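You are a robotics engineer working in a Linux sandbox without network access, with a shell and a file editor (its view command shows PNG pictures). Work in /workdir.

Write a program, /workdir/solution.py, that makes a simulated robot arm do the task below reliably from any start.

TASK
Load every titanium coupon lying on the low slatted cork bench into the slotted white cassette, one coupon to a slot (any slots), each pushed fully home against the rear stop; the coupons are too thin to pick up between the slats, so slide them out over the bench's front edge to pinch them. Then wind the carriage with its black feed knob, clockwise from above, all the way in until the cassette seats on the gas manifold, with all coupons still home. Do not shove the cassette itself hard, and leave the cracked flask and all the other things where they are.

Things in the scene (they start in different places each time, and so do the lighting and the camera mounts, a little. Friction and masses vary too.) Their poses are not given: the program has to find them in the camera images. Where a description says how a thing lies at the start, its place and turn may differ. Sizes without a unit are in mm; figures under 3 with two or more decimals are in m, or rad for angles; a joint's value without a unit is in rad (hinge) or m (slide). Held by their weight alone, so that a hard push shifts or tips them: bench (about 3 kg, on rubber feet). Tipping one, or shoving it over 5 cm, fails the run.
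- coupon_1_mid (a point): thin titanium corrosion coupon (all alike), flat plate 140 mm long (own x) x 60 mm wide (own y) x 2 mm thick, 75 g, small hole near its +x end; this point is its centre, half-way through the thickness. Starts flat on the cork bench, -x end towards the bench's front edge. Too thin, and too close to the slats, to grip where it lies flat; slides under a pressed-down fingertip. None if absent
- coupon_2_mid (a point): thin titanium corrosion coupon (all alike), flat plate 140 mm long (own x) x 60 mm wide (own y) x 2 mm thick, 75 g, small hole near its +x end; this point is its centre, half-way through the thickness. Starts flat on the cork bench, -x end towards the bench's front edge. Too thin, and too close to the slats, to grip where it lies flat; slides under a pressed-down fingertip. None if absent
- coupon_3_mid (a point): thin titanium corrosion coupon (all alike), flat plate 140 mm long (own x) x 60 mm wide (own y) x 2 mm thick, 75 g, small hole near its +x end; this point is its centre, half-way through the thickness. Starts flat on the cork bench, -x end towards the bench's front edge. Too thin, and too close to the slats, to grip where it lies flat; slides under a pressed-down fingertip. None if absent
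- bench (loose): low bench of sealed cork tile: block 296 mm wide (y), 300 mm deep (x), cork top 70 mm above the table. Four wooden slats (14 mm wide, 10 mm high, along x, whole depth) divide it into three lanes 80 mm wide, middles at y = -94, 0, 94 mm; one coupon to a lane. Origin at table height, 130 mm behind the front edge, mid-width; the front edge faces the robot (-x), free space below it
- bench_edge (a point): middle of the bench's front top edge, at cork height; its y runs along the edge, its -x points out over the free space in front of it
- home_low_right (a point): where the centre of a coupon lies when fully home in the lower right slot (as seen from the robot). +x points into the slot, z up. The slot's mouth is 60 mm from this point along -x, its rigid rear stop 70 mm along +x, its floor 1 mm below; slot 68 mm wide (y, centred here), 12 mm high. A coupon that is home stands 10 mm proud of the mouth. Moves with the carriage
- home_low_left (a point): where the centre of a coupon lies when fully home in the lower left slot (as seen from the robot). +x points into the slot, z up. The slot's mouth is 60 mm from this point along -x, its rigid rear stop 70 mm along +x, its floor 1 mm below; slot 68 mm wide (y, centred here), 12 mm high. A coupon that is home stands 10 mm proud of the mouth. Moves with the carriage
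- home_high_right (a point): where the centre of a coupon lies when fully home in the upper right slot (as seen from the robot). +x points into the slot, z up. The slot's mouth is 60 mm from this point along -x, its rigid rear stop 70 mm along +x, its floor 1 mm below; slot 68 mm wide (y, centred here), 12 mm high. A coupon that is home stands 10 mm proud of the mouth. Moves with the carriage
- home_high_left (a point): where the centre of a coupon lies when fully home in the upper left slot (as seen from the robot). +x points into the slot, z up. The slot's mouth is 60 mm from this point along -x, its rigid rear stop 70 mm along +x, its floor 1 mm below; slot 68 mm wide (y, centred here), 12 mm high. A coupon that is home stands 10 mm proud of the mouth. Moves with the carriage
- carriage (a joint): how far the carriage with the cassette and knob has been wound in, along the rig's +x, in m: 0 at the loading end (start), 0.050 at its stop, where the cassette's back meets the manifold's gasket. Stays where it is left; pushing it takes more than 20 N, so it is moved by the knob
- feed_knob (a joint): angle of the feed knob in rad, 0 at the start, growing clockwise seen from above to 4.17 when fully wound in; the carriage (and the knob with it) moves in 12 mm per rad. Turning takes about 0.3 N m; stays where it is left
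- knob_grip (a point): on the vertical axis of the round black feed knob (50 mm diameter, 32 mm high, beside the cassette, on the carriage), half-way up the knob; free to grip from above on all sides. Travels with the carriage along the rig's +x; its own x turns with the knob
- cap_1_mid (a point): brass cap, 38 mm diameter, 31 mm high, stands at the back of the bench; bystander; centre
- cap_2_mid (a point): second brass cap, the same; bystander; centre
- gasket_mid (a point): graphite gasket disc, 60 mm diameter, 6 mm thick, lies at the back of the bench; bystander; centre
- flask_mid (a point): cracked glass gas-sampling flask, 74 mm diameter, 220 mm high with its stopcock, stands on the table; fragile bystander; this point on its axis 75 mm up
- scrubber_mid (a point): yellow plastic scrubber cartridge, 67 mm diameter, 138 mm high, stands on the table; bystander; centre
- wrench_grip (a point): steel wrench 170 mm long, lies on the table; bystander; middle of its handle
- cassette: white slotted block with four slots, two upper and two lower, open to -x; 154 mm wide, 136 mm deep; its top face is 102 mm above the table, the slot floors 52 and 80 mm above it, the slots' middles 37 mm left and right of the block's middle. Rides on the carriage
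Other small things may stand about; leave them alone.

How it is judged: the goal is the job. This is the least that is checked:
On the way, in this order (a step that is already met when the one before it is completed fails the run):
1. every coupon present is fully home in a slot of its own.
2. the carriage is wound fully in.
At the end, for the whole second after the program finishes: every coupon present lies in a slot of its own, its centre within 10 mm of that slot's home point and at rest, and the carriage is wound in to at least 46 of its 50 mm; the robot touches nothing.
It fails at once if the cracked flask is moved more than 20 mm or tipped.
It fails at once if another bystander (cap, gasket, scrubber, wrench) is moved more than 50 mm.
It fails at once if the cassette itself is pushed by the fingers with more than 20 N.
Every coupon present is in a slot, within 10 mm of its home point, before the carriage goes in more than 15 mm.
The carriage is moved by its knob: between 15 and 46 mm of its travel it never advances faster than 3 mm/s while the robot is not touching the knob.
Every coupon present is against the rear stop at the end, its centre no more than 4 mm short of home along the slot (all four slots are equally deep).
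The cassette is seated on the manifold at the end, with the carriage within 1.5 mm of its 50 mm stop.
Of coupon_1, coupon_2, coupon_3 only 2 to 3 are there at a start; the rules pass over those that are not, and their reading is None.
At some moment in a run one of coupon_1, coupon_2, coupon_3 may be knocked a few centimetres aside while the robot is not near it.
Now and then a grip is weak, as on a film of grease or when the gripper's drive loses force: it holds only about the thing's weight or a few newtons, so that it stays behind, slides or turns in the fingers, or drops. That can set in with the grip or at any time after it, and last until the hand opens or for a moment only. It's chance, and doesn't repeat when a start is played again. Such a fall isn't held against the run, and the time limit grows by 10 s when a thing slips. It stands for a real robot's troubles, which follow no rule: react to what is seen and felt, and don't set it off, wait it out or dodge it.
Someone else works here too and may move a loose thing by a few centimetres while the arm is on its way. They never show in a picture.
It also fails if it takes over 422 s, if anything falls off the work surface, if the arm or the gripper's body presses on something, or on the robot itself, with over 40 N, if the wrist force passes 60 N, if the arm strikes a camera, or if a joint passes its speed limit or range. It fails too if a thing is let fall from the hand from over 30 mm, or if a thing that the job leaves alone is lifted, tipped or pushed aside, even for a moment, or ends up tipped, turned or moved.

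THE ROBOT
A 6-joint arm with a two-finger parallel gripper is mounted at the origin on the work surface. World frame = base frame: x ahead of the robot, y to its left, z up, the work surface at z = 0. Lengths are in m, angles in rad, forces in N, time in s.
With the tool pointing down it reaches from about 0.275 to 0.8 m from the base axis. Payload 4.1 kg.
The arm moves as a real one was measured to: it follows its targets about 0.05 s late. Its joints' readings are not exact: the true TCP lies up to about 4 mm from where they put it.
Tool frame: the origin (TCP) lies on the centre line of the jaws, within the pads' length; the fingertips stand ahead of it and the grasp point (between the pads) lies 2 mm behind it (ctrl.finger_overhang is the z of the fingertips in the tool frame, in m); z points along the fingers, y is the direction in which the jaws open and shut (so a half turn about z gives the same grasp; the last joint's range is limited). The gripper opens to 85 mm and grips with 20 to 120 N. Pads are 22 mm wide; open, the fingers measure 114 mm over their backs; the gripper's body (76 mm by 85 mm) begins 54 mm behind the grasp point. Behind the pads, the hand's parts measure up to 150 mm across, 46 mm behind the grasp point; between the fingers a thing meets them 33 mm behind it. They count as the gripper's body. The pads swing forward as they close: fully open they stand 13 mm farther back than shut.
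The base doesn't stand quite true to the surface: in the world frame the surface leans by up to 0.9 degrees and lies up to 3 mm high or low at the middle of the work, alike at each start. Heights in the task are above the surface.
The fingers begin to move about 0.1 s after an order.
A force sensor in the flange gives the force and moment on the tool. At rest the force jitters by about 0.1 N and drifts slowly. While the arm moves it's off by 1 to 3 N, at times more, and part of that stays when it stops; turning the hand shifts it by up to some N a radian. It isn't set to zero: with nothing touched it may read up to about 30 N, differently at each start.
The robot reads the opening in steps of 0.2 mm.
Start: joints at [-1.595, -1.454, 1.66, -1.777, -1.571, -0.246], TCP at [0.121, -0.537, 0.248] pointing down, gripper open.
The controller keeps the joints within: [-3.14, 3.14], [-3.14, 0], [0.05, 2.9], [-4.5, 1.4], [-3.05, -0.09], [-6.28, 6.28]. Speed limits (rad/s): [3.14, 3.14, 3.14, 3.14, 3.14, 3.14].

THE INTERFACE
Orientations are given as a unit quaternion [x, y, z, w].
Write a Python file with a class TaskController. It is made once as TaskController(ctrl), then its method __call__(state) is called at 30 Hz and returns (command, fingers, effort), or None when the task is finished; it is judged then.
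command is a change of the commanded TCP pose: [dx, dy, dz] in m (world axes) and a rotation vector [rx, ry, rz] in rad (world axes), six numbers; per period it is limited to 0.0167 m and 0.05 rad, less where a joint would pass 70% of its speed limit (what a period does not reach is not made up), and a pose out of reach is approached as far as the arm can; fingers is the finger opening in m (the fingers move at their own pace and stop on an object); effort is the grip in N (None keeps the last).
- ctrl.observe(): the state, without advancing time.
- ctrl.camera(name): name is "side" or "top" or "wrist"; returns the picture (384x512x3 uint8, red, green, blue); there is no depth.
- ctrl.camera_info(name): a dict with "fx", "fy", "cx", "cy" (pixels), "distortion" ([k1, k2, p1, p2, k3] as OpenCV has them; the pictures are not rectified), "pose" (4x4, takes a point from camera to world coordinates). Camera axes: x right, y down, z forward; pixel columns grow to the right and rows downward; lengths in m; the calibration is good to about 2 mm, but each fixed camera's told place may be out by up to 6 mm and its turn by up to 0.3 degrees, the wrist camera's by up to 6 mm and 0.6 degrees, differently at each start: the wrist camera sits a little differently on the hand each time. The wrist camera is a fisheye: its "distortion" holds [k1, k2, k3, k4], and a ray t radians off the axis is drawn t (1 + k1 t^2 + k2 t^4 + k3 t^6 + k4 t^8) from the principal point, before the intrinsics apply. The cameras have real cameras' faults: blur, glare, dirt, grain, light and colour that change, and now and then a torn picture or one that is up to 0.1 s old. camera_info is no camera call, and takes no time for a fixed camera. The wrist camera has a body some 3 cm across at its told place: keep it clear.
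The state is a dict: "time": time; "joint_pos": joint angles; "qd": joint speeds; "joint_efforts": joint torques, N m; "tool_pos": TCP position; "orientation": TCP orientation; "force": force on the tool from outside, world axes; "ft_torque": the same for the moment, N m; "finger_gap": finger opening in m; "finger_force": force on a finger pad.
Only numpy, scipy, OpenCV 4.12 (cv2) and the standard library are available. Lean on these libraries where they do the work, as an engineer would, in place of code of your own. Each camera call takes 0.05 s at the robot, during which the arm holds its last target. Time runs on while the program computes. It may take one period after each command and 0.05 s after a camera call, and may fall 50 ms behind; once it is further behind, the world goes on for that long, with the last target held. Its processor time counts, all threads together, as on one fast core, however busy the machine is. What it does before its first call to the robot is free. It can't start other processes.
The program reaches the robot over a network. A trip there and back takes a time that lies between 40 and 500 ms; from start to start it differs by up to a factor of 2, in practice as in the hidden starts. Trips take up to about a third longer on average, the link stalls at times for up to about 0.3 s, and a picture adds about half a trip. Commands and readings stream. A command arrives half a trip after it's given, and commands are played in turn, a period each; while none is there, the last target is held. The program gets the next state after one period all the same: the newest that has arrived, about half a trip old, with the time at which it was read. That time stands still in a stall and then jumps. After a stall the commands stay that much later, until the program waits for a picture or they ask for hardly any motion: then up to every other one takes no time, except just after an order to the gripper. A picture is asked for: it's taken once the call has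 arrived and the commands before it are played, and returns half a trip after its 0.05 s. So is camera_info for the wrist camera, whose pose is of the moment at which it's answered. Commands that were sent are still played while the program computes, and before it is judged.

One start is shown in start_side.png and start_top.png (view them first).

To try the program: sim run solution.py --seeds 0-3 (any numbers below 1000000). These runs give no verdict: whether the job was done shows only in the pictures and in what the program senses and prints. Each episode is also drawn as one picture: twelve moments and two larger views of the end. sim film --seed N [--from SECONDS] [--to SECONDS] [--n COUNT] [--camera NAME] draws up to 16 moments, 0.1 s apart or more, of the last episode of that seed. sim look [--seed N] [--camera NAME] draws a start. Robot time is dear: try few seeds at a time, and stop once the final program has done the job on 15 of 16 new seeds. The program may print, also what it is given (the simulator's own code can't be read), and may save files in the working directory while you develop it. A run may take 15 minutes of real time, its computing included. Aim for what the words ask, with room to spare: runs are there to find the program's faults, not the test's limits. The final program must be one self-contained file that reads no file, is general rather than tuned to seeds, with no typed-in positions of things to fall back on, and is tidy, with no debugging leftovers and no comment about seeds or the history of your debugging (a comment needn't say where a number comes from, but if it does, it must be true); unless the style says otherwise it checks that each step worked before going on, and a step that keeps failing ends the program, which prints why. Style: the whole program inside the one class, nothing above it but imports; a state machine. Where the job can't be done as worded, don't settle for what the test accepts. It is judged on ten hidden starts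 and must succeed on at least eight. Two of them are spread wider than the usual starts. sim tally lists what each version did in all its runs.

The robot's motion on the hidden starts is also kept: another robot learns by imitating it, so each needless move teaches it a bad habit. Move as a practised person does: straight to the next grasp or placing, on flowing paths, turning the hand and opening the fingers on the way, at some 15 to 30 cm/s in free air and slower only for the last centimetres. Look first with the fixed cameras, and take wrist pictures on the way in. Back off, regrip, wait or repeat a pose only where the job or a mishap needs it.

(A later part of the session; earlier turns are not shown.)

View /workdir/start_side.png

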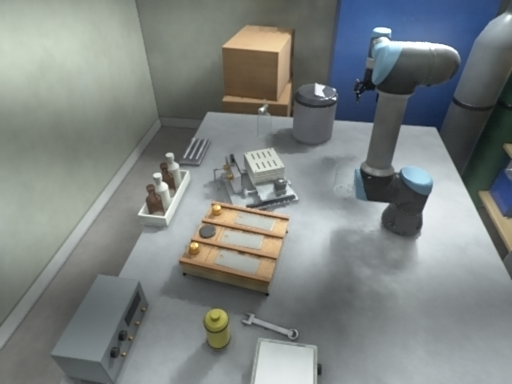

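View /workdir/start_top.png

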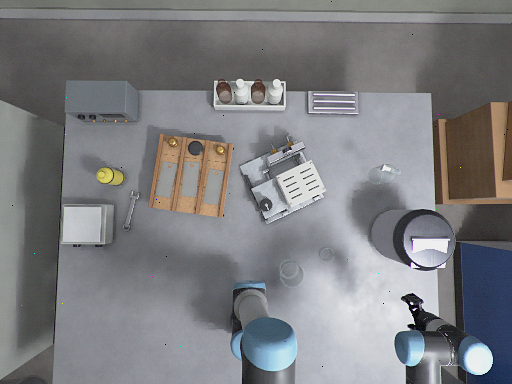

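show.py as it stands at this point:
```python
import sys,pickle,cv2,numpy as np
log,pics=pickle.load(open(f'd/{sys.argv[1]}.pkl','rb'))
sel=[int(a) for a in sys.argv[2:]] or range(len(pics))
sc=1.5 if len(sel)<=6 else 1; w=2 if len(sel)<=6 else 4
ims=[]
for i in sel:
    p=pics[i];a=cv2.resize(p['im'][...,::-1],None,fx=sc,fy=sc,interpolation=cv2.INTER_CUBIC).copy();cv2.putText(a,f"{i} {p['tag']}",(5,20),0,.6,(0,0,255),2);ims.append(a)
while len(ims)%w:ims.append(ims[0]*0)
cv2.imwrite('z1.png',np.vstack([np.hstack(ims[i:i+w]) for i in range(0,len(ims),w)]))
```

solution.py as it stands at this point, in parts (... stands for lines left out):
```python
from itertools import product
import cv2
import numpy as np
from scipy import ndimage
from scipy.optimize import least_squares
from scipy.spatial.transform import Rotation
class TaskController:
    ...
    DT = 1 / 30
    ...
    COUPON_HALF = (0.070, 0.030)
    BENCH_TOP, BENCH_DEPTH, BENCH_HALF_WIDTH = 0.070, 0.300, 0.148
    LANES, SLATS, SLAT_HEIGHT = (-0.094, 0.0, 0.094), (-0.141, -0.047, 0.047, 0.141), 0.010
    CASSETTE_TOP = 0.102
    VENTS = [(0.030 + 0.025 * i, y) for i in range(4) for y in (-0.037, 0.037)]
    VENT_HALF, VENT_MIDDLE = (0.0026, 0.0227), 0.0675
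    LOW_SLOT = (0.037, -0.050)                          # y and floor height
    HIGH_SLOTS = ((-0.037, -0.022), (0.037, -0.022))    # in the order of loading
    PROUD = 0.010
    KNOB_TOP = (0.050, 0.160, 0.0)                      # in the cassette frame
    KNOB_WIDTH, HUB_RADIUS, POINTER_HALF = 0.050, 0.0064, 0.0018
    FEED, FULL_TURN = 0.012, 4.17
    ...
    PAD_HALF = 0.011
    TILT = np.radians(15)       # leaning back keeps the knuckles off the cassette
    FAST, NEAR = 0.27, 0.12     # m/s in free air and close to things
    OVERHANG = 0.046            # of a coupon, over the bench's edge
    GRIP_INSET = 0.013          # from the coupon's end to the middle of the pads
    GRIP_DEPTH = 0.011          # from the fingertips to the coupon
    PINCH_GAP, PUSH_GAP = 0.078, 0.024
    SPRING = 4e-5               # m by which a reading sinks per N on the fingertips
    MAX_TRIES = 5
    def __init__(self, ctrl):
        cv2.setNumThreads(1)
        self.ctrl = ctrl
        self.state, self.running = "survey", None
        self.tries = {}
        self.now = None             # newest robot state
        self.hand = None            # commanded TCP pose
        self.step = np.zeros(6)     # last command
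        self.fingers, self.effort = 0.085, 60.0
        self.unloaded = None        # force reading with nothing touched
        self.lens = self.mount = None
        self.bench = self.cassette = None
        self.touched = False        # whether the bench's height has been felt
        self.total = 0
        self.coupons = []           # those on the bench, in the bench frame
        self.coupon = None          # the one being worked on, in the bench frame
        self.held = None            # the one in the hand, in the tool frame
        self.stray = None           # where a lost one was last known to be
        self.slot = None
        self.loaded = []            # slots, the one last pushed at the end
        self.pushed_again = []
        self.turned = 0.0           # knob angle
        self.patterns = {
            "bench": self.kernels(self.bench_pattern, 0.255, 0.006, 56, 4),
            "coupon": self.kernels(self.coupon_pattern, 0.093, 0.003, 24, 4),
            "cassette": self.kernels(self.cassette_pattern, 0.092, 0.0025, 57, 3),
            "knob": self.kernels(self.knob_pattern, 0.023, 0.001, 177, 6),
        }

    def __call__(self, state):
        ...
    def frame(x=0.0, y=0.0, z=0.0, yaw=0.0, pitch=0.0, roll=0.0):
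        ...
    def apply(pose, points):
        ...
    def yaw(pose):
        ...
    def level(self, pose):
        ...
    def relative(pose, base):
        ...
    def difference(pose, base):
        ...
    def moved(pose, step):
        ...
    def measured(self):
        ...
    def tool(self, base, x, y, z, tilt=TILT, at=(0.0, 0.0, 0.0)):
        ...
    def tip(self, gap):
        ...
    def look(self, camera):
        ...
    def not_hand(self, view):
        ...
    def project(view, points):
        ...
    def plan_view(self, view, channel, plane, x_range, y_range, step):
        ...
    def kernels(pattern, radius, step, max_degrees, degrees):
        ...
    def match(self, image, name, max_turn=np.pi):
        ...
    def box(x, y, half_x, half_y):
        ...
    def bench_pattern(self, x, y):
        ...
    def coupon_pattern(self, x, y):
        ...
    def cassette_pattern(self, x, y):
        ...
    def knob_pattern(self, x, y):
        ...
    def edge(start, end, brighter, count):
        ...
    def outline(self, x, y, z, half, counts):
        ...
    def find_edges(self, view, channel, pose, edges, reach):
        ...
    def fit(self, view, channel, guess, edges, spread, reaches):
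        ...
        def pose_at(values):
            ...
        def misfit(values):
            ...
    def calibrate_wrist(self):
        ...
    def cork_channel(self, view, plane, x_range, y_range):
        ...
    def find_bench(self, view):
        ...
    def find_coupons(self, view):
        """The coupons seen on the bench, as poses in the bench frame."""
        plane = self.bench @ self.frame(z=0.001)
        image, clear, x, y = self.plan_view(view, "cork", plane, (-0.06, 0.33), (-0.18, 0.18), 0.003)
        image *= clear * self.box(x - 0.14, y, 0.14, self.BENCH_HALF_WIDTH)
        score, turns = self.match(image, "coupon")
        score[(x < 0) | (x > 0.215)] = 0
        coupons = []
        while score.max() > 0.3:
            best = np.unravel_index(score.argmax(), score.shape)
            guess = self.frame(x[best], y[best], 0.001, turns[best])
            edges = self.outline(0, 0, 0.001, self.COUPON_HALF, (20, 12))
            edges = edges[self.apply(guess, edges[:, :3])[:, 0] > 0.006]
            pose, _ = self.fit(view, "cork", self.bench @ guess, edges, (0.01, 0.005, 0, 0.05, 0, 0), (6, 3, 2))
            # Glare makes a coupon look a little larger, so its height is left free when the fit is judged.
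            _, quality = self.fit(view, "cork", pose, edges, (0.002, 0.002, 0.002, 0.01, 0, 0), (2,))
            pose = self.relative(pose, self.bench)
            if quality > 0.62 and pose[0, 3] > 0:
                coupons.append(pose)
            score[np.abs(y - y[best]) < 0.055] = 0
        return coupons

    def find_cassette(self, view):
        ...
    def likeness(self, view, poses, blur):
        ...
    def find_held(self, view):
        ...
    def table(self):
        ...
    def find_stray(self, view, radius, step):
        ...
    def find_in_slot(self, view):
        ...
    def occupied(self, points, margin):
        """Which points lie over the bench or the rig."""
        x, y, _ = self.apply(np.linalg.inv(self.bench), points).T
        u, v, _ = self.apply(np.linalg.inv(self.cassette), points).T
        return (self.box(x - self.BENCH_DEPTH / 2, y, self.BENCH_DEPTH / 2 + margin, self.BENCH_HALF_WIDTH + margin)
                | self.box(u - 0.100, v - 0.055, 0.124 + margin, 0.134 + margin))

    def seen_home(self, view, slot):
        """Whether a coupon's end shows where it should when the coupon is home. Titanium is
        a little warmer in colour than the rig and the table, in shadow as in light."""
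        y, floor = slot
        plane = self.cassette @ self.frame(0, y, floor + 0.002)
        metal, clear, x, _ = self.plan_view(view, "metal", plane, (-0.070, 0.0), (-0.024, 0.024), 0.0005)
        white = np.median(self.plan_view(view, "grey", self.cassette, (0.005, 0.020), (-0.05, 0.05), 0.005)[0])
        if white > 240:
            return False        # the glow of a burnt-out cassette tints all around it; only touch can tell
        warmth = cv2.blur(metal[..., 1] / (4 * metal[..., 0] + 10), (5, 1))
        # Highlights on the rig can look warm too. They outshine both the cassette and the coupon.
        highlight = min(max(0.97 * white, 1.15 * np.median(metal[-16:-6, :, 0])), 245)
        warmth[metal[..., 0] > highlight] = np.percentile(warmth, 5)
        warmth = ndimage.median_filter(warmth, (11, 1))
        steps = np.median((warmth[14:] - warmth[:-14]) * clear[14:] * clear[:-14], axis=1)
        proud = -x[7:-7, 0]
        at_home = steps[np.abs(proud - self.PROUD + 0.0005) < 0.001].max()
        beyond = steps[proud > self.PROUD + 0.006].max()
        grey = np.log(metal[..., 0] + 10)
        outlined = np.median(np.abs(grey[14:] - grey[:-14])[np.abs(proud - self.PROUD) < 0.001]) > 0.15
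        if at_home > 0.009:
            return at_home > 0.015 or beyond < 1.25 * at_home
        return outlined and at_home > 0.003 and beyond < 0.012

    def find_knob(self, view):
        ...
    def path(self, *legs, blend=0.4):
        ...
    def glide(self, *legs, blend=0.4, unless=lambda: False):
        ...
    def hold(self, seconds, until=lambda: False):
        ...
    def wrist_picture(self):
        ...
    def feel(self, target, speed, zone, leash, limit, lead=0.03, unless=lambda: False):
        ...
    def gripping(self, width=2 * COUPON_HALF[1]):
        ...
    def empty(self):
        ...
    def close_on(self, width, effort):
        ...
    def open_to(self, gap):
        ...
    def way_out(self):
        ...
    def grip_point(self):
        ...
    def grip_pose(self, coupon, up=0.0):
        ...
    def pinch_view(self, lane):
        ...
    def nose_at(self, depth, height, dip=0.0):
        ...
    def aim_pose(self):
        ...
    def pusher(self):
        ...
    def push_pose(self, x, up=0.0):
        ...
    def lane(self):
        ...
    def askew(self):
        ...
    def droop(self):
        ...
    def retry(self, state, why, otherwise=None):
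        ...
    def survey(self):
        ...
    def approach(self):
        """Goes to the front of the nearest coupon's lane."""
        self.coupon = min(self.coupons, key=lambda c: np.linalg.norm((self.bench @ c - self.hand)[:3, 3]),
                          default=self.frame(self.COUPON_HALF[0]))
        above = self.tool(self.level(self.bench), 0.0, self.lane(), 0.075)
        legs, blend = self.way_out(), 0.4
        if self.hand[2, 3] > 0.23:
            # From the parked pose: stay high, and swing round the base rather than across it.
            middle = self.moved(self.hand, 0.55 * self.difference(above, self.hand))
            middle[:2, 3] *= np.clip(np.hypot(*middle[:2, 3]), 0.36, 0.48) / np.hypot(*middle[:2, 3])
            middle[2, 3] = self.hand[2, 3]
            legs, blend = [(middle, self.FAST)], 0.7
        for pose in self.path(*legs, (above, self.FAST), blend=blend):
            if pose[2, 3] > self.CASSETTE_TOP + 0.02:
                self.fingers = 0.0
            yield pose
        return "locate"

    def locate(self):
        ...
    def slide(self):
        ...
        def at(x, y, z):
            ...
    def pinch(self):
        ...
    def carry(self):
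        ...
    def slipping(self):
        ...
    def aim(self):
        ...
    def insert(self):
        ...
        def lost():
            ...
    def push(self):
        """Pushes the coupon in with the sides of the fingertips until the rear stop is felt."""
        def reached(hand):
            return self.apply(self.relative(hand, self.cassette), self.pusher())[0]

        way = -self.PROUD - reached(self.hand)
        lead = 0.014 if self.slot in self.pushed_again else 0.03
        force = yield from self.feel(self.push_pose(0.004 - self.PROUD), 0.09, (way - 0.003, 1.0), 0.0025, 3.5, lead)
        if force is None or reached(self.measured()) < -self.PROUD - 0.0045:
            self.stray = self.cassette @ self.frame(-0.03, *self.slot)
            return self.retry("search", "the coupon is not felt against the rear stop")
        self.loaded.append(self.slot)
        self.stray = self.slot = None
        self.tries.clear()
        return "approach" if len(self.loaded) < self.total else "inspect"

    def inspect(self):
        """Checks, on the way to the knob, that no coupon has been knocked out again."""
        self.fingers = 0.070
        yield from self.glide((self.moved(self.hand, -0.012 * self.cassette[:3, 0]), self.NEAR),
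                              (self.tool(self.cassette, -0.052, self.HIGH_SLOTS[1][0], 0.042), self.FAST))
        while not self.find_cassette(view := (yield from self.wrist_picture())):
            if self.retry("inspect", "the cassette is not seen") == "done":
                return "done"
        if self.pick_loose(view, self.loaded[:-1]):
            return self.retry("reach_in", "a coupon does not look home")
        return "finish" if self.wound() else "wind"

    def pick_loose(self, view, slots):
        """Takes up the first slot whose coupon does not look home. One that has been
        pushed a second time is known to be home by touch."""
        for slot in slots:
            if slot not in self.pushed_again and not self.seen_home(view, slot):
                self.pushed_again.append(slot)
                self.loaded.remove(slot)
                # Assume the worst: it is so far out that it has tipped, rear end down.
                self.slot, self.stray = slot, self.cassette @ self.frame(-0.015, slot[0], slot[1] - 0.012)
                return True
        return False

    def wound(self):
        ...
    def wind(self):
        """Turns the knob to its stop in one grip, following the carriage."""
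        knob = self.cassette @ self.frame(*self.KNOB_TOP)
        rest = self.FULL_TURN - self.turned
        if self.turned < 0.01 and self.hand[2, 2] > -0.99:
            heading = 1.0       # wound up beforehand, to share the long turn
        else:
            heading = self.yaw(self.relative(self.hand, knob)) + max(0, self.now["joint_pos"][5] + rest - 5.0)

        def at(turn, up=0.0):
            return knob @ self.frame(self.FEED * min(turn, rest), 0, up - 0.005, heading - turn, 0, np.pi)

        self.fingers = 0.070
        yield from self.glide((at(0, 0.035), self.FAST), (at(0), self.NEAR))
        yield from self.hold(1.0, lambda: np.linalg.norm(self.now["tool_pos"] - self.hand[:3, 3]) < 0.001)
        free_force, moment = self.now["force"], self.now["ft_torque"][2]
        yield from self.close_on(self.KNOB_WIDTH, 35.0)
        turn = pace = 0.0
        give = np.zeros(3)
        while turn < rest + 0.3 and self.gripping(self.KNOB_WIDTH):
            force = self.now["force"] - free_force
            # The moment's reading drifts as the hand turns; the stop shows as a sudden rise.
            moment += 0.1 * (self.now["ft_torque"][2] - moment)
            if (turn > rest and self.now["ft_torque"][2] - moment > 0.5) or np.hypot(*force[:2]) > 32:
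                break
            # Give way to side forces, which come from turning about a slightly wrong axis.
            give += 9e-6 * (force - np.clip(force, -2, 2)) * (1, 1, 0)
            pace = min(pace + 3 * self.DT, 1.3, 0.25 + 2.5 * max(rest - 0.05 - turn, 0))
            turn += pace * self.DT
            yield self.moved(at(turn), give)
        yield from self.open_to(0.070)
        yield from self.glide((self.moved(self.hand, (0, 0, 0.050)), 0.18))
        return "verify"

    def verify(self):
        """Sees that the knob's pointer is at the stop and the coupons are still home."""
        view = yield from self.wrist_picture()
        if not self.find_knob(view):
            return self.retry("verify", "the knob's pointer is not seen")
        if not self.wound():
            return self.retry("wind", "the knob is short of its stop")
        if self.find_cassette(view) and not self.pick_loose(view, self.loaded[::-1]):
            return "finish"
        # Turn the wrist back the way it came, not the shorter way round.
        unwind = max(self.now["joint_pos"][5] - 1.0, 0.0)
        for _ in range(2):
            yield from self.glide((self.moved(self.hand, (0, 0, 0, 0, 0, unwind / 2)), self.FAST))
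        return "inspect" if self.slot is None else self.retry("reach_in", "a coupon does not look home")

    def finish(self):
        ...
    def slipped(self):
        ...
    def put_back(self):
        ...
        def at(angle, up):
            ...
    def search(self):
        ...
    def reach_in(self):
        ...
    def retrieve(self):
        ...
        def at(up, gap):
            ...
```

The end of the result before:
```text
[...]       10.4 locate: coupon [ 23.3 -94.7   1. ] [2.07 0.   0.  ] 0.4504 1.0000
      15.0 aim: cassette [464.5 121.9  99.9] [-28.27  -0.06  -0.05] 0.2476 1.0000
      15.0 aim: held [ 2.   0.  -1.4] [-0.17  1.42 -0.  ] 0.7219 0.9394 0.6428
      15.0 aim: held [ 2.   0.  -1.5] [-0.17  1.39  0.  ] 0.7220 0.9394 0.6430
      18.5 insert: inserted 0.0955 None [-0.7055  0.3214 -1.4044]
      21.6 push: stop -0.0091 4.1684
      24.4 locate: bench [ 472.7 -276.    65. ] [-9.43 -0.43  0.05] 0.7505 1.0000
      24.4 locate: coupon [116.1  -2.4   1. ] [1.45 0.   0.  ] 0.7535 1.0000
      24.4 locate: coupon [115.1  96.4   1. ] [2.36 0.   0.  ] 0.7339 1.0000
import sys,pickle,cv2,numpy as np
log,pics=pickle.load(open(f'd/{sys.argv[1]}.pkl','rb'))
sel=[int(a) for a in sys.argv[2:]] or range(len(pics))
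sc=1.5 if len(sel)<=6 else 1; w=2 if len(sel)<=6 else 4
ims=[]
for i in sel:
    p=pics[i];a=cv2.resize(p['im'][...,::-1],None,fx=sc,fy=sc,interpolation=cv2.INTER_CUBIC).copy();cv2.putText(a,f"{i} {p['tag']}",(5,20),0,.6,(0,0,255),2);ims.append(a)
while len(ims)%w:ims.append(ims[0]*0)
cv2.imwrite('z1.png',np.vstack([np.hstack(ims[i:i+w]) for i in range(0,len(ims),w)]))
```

```bash
cd /workdir && python3 -c "
import pickle
log,pics=pickle.load(open('d/101908_62739.pkl','rb'))
for i,p in enumerate(pics):print(i,p['tag'],list(p.keys()))
"; python3 show.py 101908_62739 3 5 6 7 8 9; cat off.py t13.py t14.py t15.py t16.py; ls d | wc -l
```

View /workdir/z1.png

```text
0 survey 0.2 ['cam', 'im', 'info', 'st', 'tag', 'mem']
1 survey 1.4 ['cam', 'im', 'info', 'st', 'tag', 'mem']
2 locate 5.4 ['cam', 'im', 'info', 'st', 'tag', 'mem']
3 locate 10.6 ['cam', 'im', 'info', 'st', 'tag', 'mem']
4 aim 14.3 ['cam', 'im', 'info', 'st', 'tag', 'mem']
5 locate 23.3 ['cam', 'im', 'info', 'st', 'tag', 'mem']
6 locate 27.9 ['cam', 'im', 'info', 'st', 'tag', 'mem']
7 locate 31.5 ['cam', 'im', 'info', 'st', 'tag', 'mem']
8 aim 35.5 ['cam', 'im', 'info', 'st', 'tag', 'mem']
9 search 41.4 ['cam', 'im', 'info', 'st', 'tag', 'mem']
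10 inspect 45.7 ['cam', 'im', 'info', 'st', 'tag', 'mem']
11 verify 53.6 ['cam', 'im', 'info', 'st', 'tag', 'mem']
12 inspect 63.1 ['cam', 'im', 'info', 'st', 'tag', 'mem']
import noted as solution,pickle
from geo import *
np.set_printoptions(precision=4,suppress=True,linewidth=170)
class C:
    finger_overhang=.017
    def camera(s,n): return s.p['im']
    def observe(s): return s.p['st']
    def camera_info(s,n): return s.p['info']
_t=None
def load(name): return pickle.load(open(f'd/{name}.pkl','rb'))[1]
def ctl(p,note=True):
    global _t
    if _t is None:_t=solution.TaskController(C())
    t=_t;t.ctrl.p=p
    for k,v in p['mem'].items():
        if k!='id':setattr(t,k,v)
    def nt(n,*a): print('  ',n,*[f'{np.round(x[:3,3]*1e3,1)} {np.round(Rot.from_matrix(x[:3,:3]).as_euler("ZYX",degrees=True),2)}' if getattr(x,'shape',0)==(4,4) else np.round(x,4) for x in a])
    t.note=nt if note else (lambda *a:0)
    return t,t.look(p['cam'])
def draw(p,v,items,sc=3,crop=None):
    im=cv2.resize(p['im'][...,::-1],None,fx=sc,fy=sc,interpolation=cv2.INTER_CUBIC).copy()
    for P in items:
        for u in proj(v,P): cv2.circle(im,tuple((((u+.5)*sc-.5)*16).astype(int)),24,(0,0,255),-1,cv2.LINE_AA,4)
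    return im if crop is None else im[crop[1]*sc:crop[3]*sc,crop[0]*sc:crop[2]*sc]
from off import *
import glob,os,noted_old
o=noted_old.TaskController(C());o.note=lambda *a:0
for f in sorted(glob.glob('d/0*.pkl'),key=os.path.getmtime)[5:]:
    n=f[2:-4]
    for p in load(n):
        if p['tag'].split()[0] in('aim','slipped') and p['st']['finger_gap']>.053:
            t,v=ctl(p,False);L=[];t.note=lambda n,P,*a:L.append((P,a));h,c=t.find_held(v)
            o.ctrl.p=p
            for k,x in p['mem'].items(): setattr(o,k,x)
            h0,c0=o.find_held(o.look('wrist'))
            d=t.apply(h,(.07,0,0))-t.apply(h0,(.07,0,0))
            print(n,p['tag'][:3],int(c0),int(c),'nose diff',(d*1e3).round(1),*[f'| x{P[0,3]*1e3:5.1f} z{P[2,3]*1e3:5.1f} p{-np.degrees(np.arcsin(P[2,0])):5.1f} s{a[0]:.2f} q{a[1]:.2f}' for P,a in L],'pick',int(L[1][1][2]>L[0][1][2]))
from off import *
import glob,os,noted_old
o=noted_old.TaskController(C());o.note=lambda *a:0
D=[];bad=0
for f in sorted(glob.glob('d/0*.pkl'),key=os.path.getmtime)[7:]:
    for p in load(f[2:-4]):
        if p['tag'].startswith('locate'):
            t,v=ctl(p,False);o.ctrl.p=p
            for k,x in p['mem'].items(): setattr(o,k,x)
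            w=o.look('wrist');a,b=t.find_bench(v),o.find_bench(w);A,B=t.find_coupons(v),o.find_coupons(w)
            if a!=b or len(A)!=len(B): bad+=1;print(f,p['tag'],a,b,len(A),len(B));continue
            k=lambda c:c[1,3]
            D+=[np.abs((t.bench@x-o.bench@y)[:3,3]).max() for x,y in zip(sorted(A,key=k),sorted(B,key=k))]
print(len(D),bad,np.sort(D)[-8:]*1e3)
from off import *
import glob,os,sys,collections
rng=np.random.default_rng(0)
def run(p):
    t,v=ctl(p,False);k=p['tag'].split()[0]
    if k=='survey' and p['cam']=='top':
        t.bench=t.cassette=None
        if not(t.find_bench(v) and t.find_cassette(v)):return None
        return np.array([t.bench[:3,3],t.cassette[:3,3]]+[c[:3,3] for c in sorted(t.find_coupons(v),key=lambda c:c[1,3])])
    if k=='survey':
        t.ctrl.p=dict(p,info=dict(p['info']));return t.mount[None,:3,3] if t.calibrate_wrist() else None
    if k=='locate':
        if not t.find_bench(v):return None
        return np.array([t.bench[:3,3]]+[(t.bench@c)[:3,3] for c in sorted(t.find_coupons(v),key=lambda c:c[1,3])])
    if k=='aim':
        if not t.find_cassette(v):return None
        h,c=t.find_held(v)
        return np.array([t.cassette[:3,3],t.apply(h,(.07,0,0))]) if c else None
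    if k=='verify':
        return np.array([[t.turned*.012,0,0]]) if t.find_knob(v) else None
    if k=='inspect':
        if not t.find_cassette(v):return None
        return np.array([t.cassette[:3,3]]+[[t.seen_home(v,s),0,0] for s in t.loaded[:-1]])
S=collections.defaultdict(list)
fs=sorted(glob.glob('d/0*.pkl'),key=os.path.getmtime)[9:-1]
for f in fs:
    P=load(f[2:-4])
    lev={'top':np.median(P[0]['im'][100:250,150:400]),'wrist':np.median(P[1]['im'][100:250,150:400])}
    for p in P:
        k=p['tag'].split()[0]
        if k not in('survey','locate','aim','verify','inspect'):continue
        a=run(p)
        if a is None: continue
        for L in map(float,sys.argv[1:]):
            g=L/lev[p['cam']]
            b=run(dict(p,im=np.clip(p['im']*g,0,255).astype('u1')))
            e=np.inf if b is None or b.shape!=a.shape else np.abs(a-b).max()*1e3
            S[k+p['cam'][0],L].append(e)
            if e>2.5: print(f[2:-4],p['tag'],L,'g%.1f'%g,round(e,1),None if b is None else (len(a),len(b)))
for k,e in sorted(S.items()): e=np.array(e);print(k,len(e),'bad',(e>2.5).sum(),'90%%: %.1f'%np.percentile(np.minimum(e,99),90))
from off import *
import glob,os
a=.07
R=[]
for f in sorted(glob.glob('d/[01]*.pkl'),key=os.path.getmtime)[5:]:
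    n=f[2:-4]
    for p in load(n):
        if p['tag'].split()[0] in('inspect','verify'):
            t,v=ctl(p,False)
            if p['tag'][0]=='v':
                if 'pushed_again' not in p['mem']:t.turned=0
                t.find_knob(v)
            if not t.find_cassette(v):continue
            white=np.median(t.plan_view(v,"grey",t.cassette,(0.005,0.020),(-0.05,0.05),0.005)[0])
            for sl in t.loaded:
                L=[];t.note=lambda *a:L.append(a);ok=t.seen_home(v,sl);y,floor=sl
                P=np.arange(.016,.06,.001)
                S=t.likeness(v,np.array([t.cassette@t.frame(-.011,y+s,floor+.001,tn)@np.diag([(q-.011)/.14,1,1,1])@t.frame(-a) for q in P for s in np.arange(-.004,.0041,.001) for tn in(0,)]),1.0).reshape(len(P),-1).max(1)
                R.append((ok,S.max(),n,p['tag'],sl,int(P[S.argmax()]*1e3),int(white),bool(L[-1][5]),round(float(L[-1][3]),3)))
print('judged home, highest outline scores');[print(r[1].round(2),*r[2:]) for r in sorted([r for r in R if r[0]],key=lambda r:-r[1])[:12]]
print('judged out');[print(r[1].round(2),*r[2:]) for r in R if not r[0]]
print('burnt',[(r[2],r[3],r[0],r[7]) for r in R if r[6]>240], len(R))
35
```

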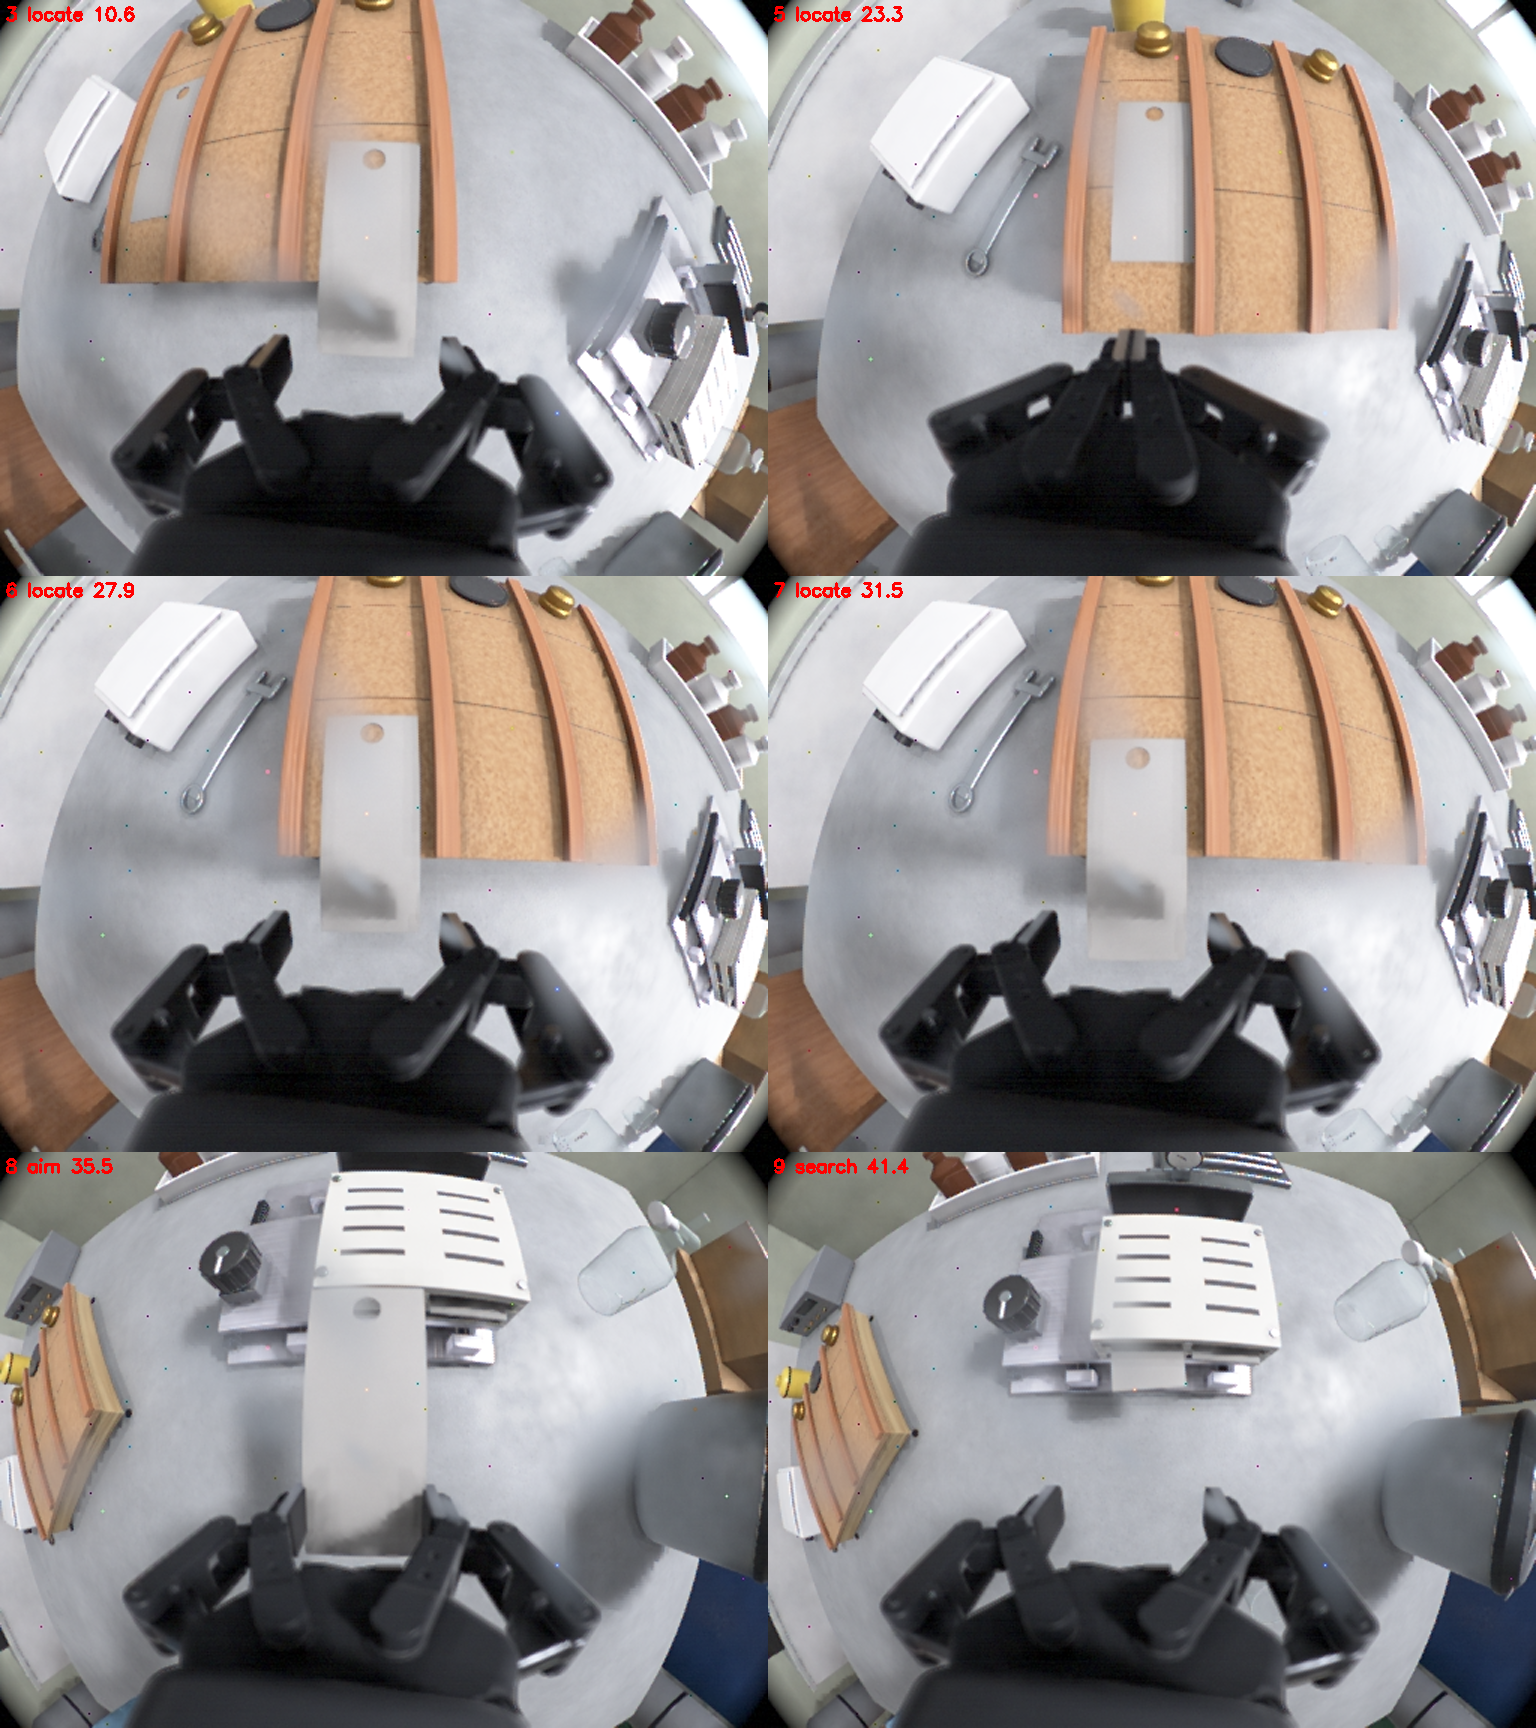

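```bash
cd /workdir && cat > t17.py <<'E'
from off import *
P=load('101908_62739');ims=[]
for i in (3,6,7):
    p=P[i];t,v=ctl(p);t.find_bench(v);cs=t.find_coupons(v)
    row=[]
    for ch,f in(('cork',lambda a:(a+1)*127),('redness',lambda a:a*5+60)):
        q=dict(p,im=np.dstack([np.clip(f(v[ch]),0,255).astype('u1')]*3))
        row.append(draw(q,v,[t.apply(t.bench@c,t.outline(0,0,.001,t.COUPON_HALF,(20,12))[:,:3]) for c in cs],3,(160,50,330,270)))
    ims.append(np.vstack(row))
cv2.imwrite('z1.png',np.hstack(ims))
E
python3 t17.py
```

View /workdir/z1.png

```text
   bench [413.  236.7  69.4] [36.37 -0.19 -0.  ] 0.6658 0.859
   coupon [122.   91.2   1. ] [0.33 0.   0.  ] 0.6582 0.6406
   coupon [ 24.6 -95.4   1. ] [-1.36  0.    0.  ] 0.4653 1.0
   bench [414.8 240.   69.6] [36.37 -0.29  0.01] 0.6812 0.8205
   coupon [42.6 92.   1. ] [0.7 0.  0. ] 0.4707 0.7111
   bench [415.  240.1  70. ] [36.38 -0.3   0.01] 0.68 0.8077
   coupon [15.7 93.7  1. ] [0.86 0.   0.  ] 0.3937 0.6571
```

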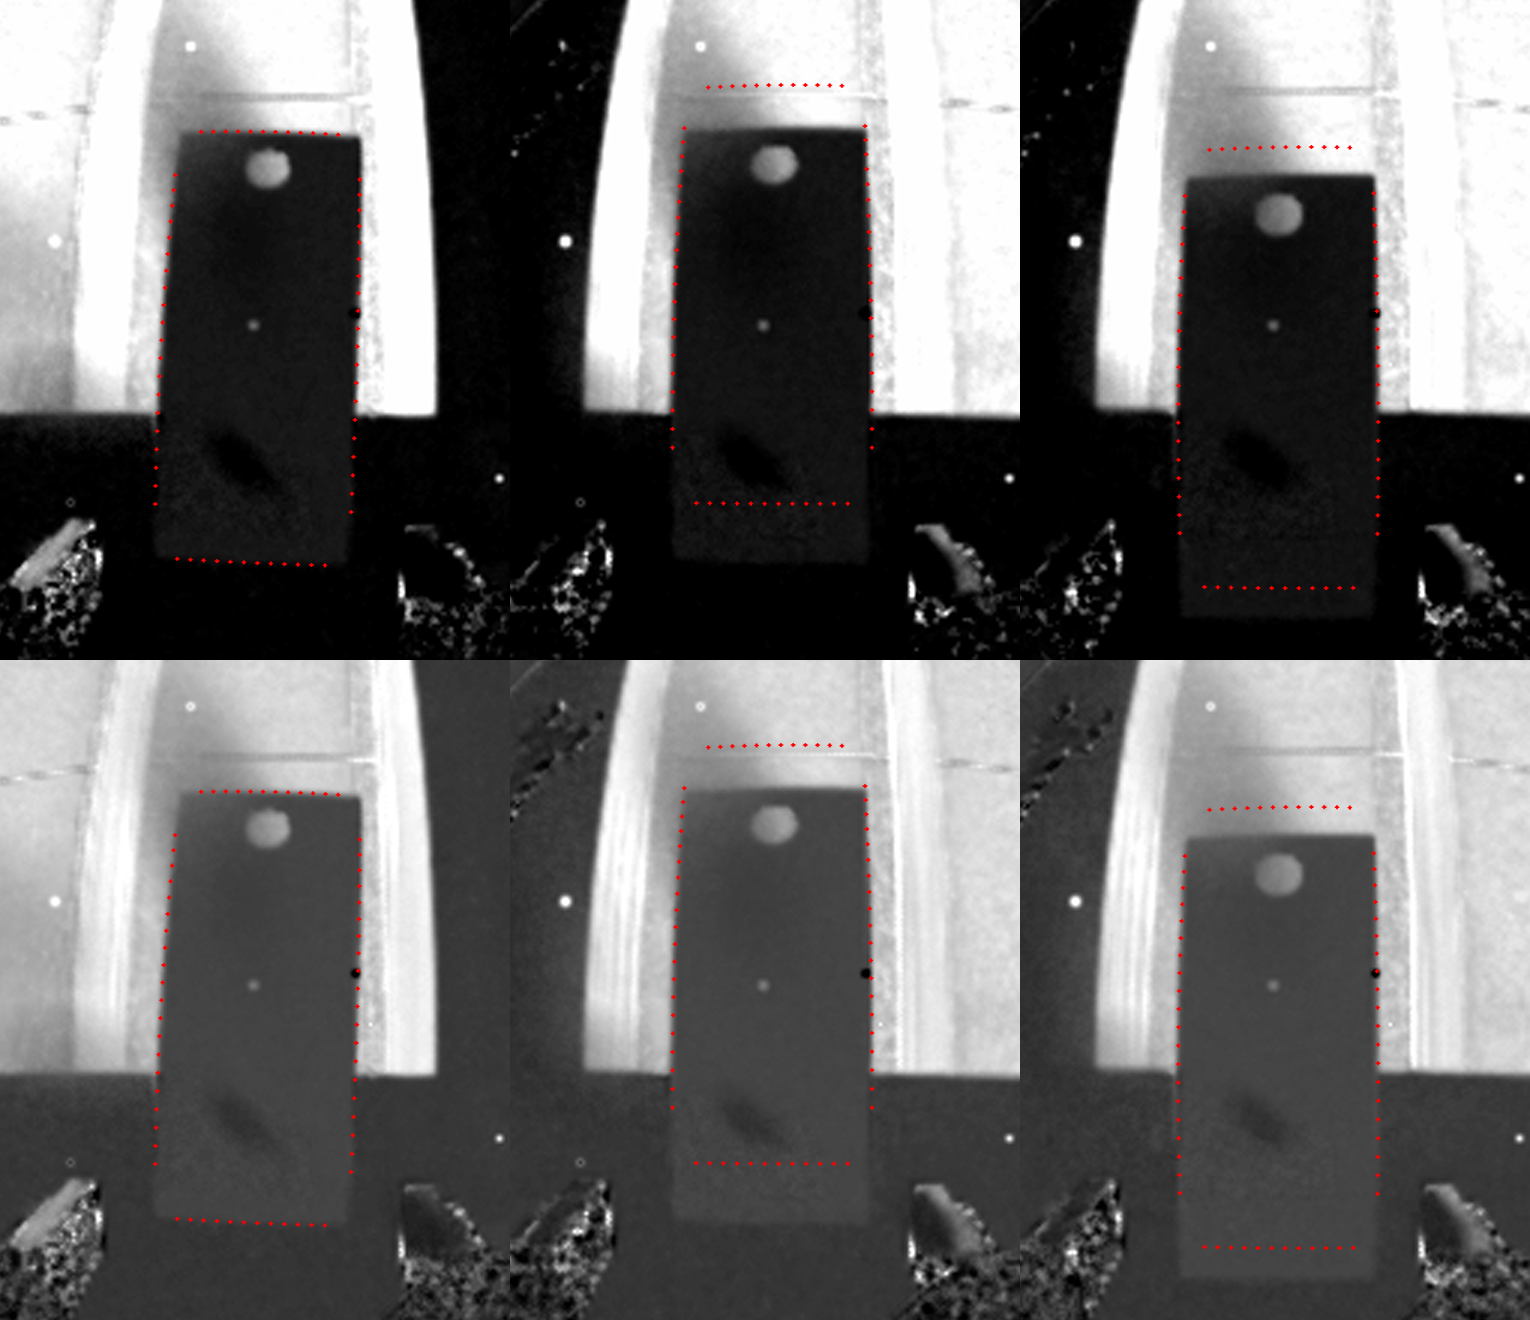

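```bash
cd /workdir && cp noted.py noted_old.py && python3 - <<'E'
s=open('noted.py').read()
def r(a,b):
    global s
    assert s.count(a)==1,(s.count(a),a); s=s.replace(a,b)
r('''            guess = self.frame(x[best], y[best], 0.001, turns[best])
            edges = self.outline(0, 0, 0.001, self.COUPON_HALF, (20, 12))
''','''            guess = self.frame(x[best], y[best], 0.001, turns[best])
            if x[best] < self.COUPON_HALF[0] + 0.01:
                # Of a coupon that overhangs, only the nose tells how far along the lane it lies.
                strip, _, shifts, _ = self.plan_view(view, "cork", self.bench @ guess @ self.frame(self.COUPON_HALF[0]),
                                                     (-0.035, 0.035), (-0.025, 0.025), 0.001)
                guess = guess @ self.frame(shifts[2 + np.median(strip[4:] - strip[:-4], axis=1).argmax(), 0])
            edges = self.outline(0, 0, 0.001, self.COUPON_HALF, (20, 12))
''')
r('''        self.loaded = []            # slots, the one last pushed at the end
        self.pushed_again = []
''','''        self.loaded = []            # slots
        self.felt = []              # those whose coupons have just been felt at the rear stop
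''')
r('''        if white > 240:
            return False        # the glow of a burnt-out cassette tints all around it; only touch can tell
''','''        if white > 240:
            return not strict       # the glow of a burnt-out cassette tints all around it
''')
r('''    def seen_home(self, view, slot):
        """Whether a coupon's end shows where it should when the coupon is home. Titanium is
        a little warmer in colour than the rig and the table, in shadow as in light."""
''','''    def seen_home(self, view, slot, strict):
        """Whether a coupon's end shows where it should when the coupon is home; an unclear
        picture passes unless strict. Titanium is a little warmer in colour than the rig and
        the table, in shadow as in light."""
''')
r('''        if at_home > 0.009:
            return at_home > 0.015 or beyond < 1.25 * at_home
        return outlined and at_home > 0.003 and beyond < 0.012
''','''        if at_home < 0.015 and beyond > max(0.012, 1.25 * at_home):
            return False
        return not strict or at_home > 0.009 or (outlined and at_home > 0.003)
''')
r('''        lead = 0.014 if self.slot in self.pushed_again else 0.03
''','''        lead = 0.014 if way > 0.06 else 0.03    # a coupon that is far out may jam
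''')
r('''        self.loaded.append(self.slot)
''','''        self.loaded.append(self.slot)
        self.felt.append(self.slot)
''')
r('''self.pick_loose(view, self.loaded[:-1])''','self.pick_loose(view)')
r('''self.pick_loose(view, self.loaded[::-1])''','self.pick_loose(view)')
r('''    def pick_loose(self, view, slots):
        """Takes up the first slot whose coupon does not look home. One that has been
        pushed a second time is known to be home by touch."""
        for slot in slots:
            if slot not in self.pushed_again and not self.seen_home(view, slot):
                self.pushed_again.append(slot)
''','''    def pick_loose(self, view):
        """Takes up the first slot whose coupon has not just been felt and does not look home.
        Before the carriage is wound in, any doubt is settled by touch."""
        for slot in self.loaded:
            if slot not in self.felt and not self.seen_home(view, slot, strict=not self.wound()):
''')
r('''        above = self.tool(self.level(self.bench), 0.0, self.lane(), 0.075)
''','''        self.felt.clear()
        above = self.tool(self.level(self.bench), 0.0, self.lane(), 0.075)
''')
r('''        rest = self.FULL_TURN - self.turned
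''','''        rest = self.FULL_TURN - self.turned
        self.felt.clear()
''')
open('noted.py','w').write(s)
E
cat devtail.py; cat t9.py; sed -i "s#d/0\*#d/[01]*#" t14.py; python3 t14.py
```

```text


import pickle as _pk, time as _tm
_Base = TaskController
class TaskController(_Base):
    def __init__(s, ctrl):
        super().__init__(ctrl); s.log=[]; s.pics=[]; s.last=None; s.id=None
        np.set_printoptions(precision=4,suppress=True,linewidth=160)
    def look(s, cam):
        c=s.ctrl
        class P:
            finger_overhang=c.finger_overhang
            observe=staticmethod(c.observe); camera_info=staticmethod(c.camera_info)
            def camera(q,n):
                q.im=c.camera(n); return q.im
        p=P(); s.ctrl=p
        try: v=super().look(cam)
        finally: s.ctrl=c
        s.pics.append(dict(cam=cam,im=p.im,info={k:x for k,x in v.items() if k in('fx','fy','cx','cy','distortion','pose')},st=s.now,tag=f'{s.state} {s.now["time"]:.1f}',
            mem={k:(list(x) if isinstance(x,list) else x) for k,x in vars(s).items() if k not in('log','pics','patterns','ctrl','running','first_view')}))
        return v
    def note(s,n,*a):
        o=[]
        for x in a:
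            if isinstance(x,np.ndarray) and x.shape==(4,4): o.append(f'{np.round(x[:3,3]*1e3,1)} {np.round(Rotation.from_matrix(x[:3,:3]).as_euler("ZYX",degrees=True),2)}')
            elif isinstance(x,(float,np.floating)): o.append(f'{x:.4f}')
            else: o.append(str(x))
        print(f'  {s.now["time"]:.1f} {s.state}:',n,*o)
    def __call__(s, st):
        if s.id is None: s.id=_tm.strftime('%H%M%S')+f'_{np.abs(st["force"]).sum()*1000:.0f}'; print('id',s.id)
        try: r=super().__call__(st)
        except Exception:
            import traceback; print(traceback.format_exc()); r=None
        s.log.append(dict(st,hand=s.hand,state=s.state,fingers=s.fingers))
        if r is None: _pk.dump((s.log,s.pics),open(f'/workdir/d/{s.id}.pkl','wb'))
        return r
from off import *
import glob,os
np.set_printoptions(precision=0,suppress=True,linewidth=220)
for f in sorted(glob.glob('d/0*.pkl'),key=os.path.getmtime)[5:]:
    n=f[2:-4]
    for p in load(n):
        if p['tag'].split()[0] in('inspect','verify'):
            t,v=ctl(p,False)
            if p['tag'][0]=='v':
                if 'pushed_again' not in p['mem']:t.turned=0
                t.find_knob(v)
            if not t.find_cassette(v):continue
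            for sl in t.loaded:
                L=[];t.note=lambda *a:L.append(a);ok=t.seen_home(v,sl)
                y,floor=sl
                m,c,x,_=t.plan_view(v,'metal',t.cassette@t.frame(0,y,floor+.002),(-.046,0),(-.024,.024),.001)
                w=np.median(m[...,1]/(4*m[...,0]+10),axis=1)[::-1]*1e3
                a=L[-1]
                if not ok or a[4]>.6*a[3] or a[3]<.012: print(n,p['tag'][:4],f'{y*1e3:3.0f},{floor*1e3:.0f}','ok ' if ok else 'OUT',f'{a[2]*1e3:4.1f} {a[3]*1e3:3.0f} {a[4]*1e3:3.0f}',int(a[5]),(w[2::2]-np.median(w[3:8])).round().astype(int))
283 0 [ 0.023   0.0288  0.046   0.058   1.7422  2.1945  8.1215 14.3237]
```

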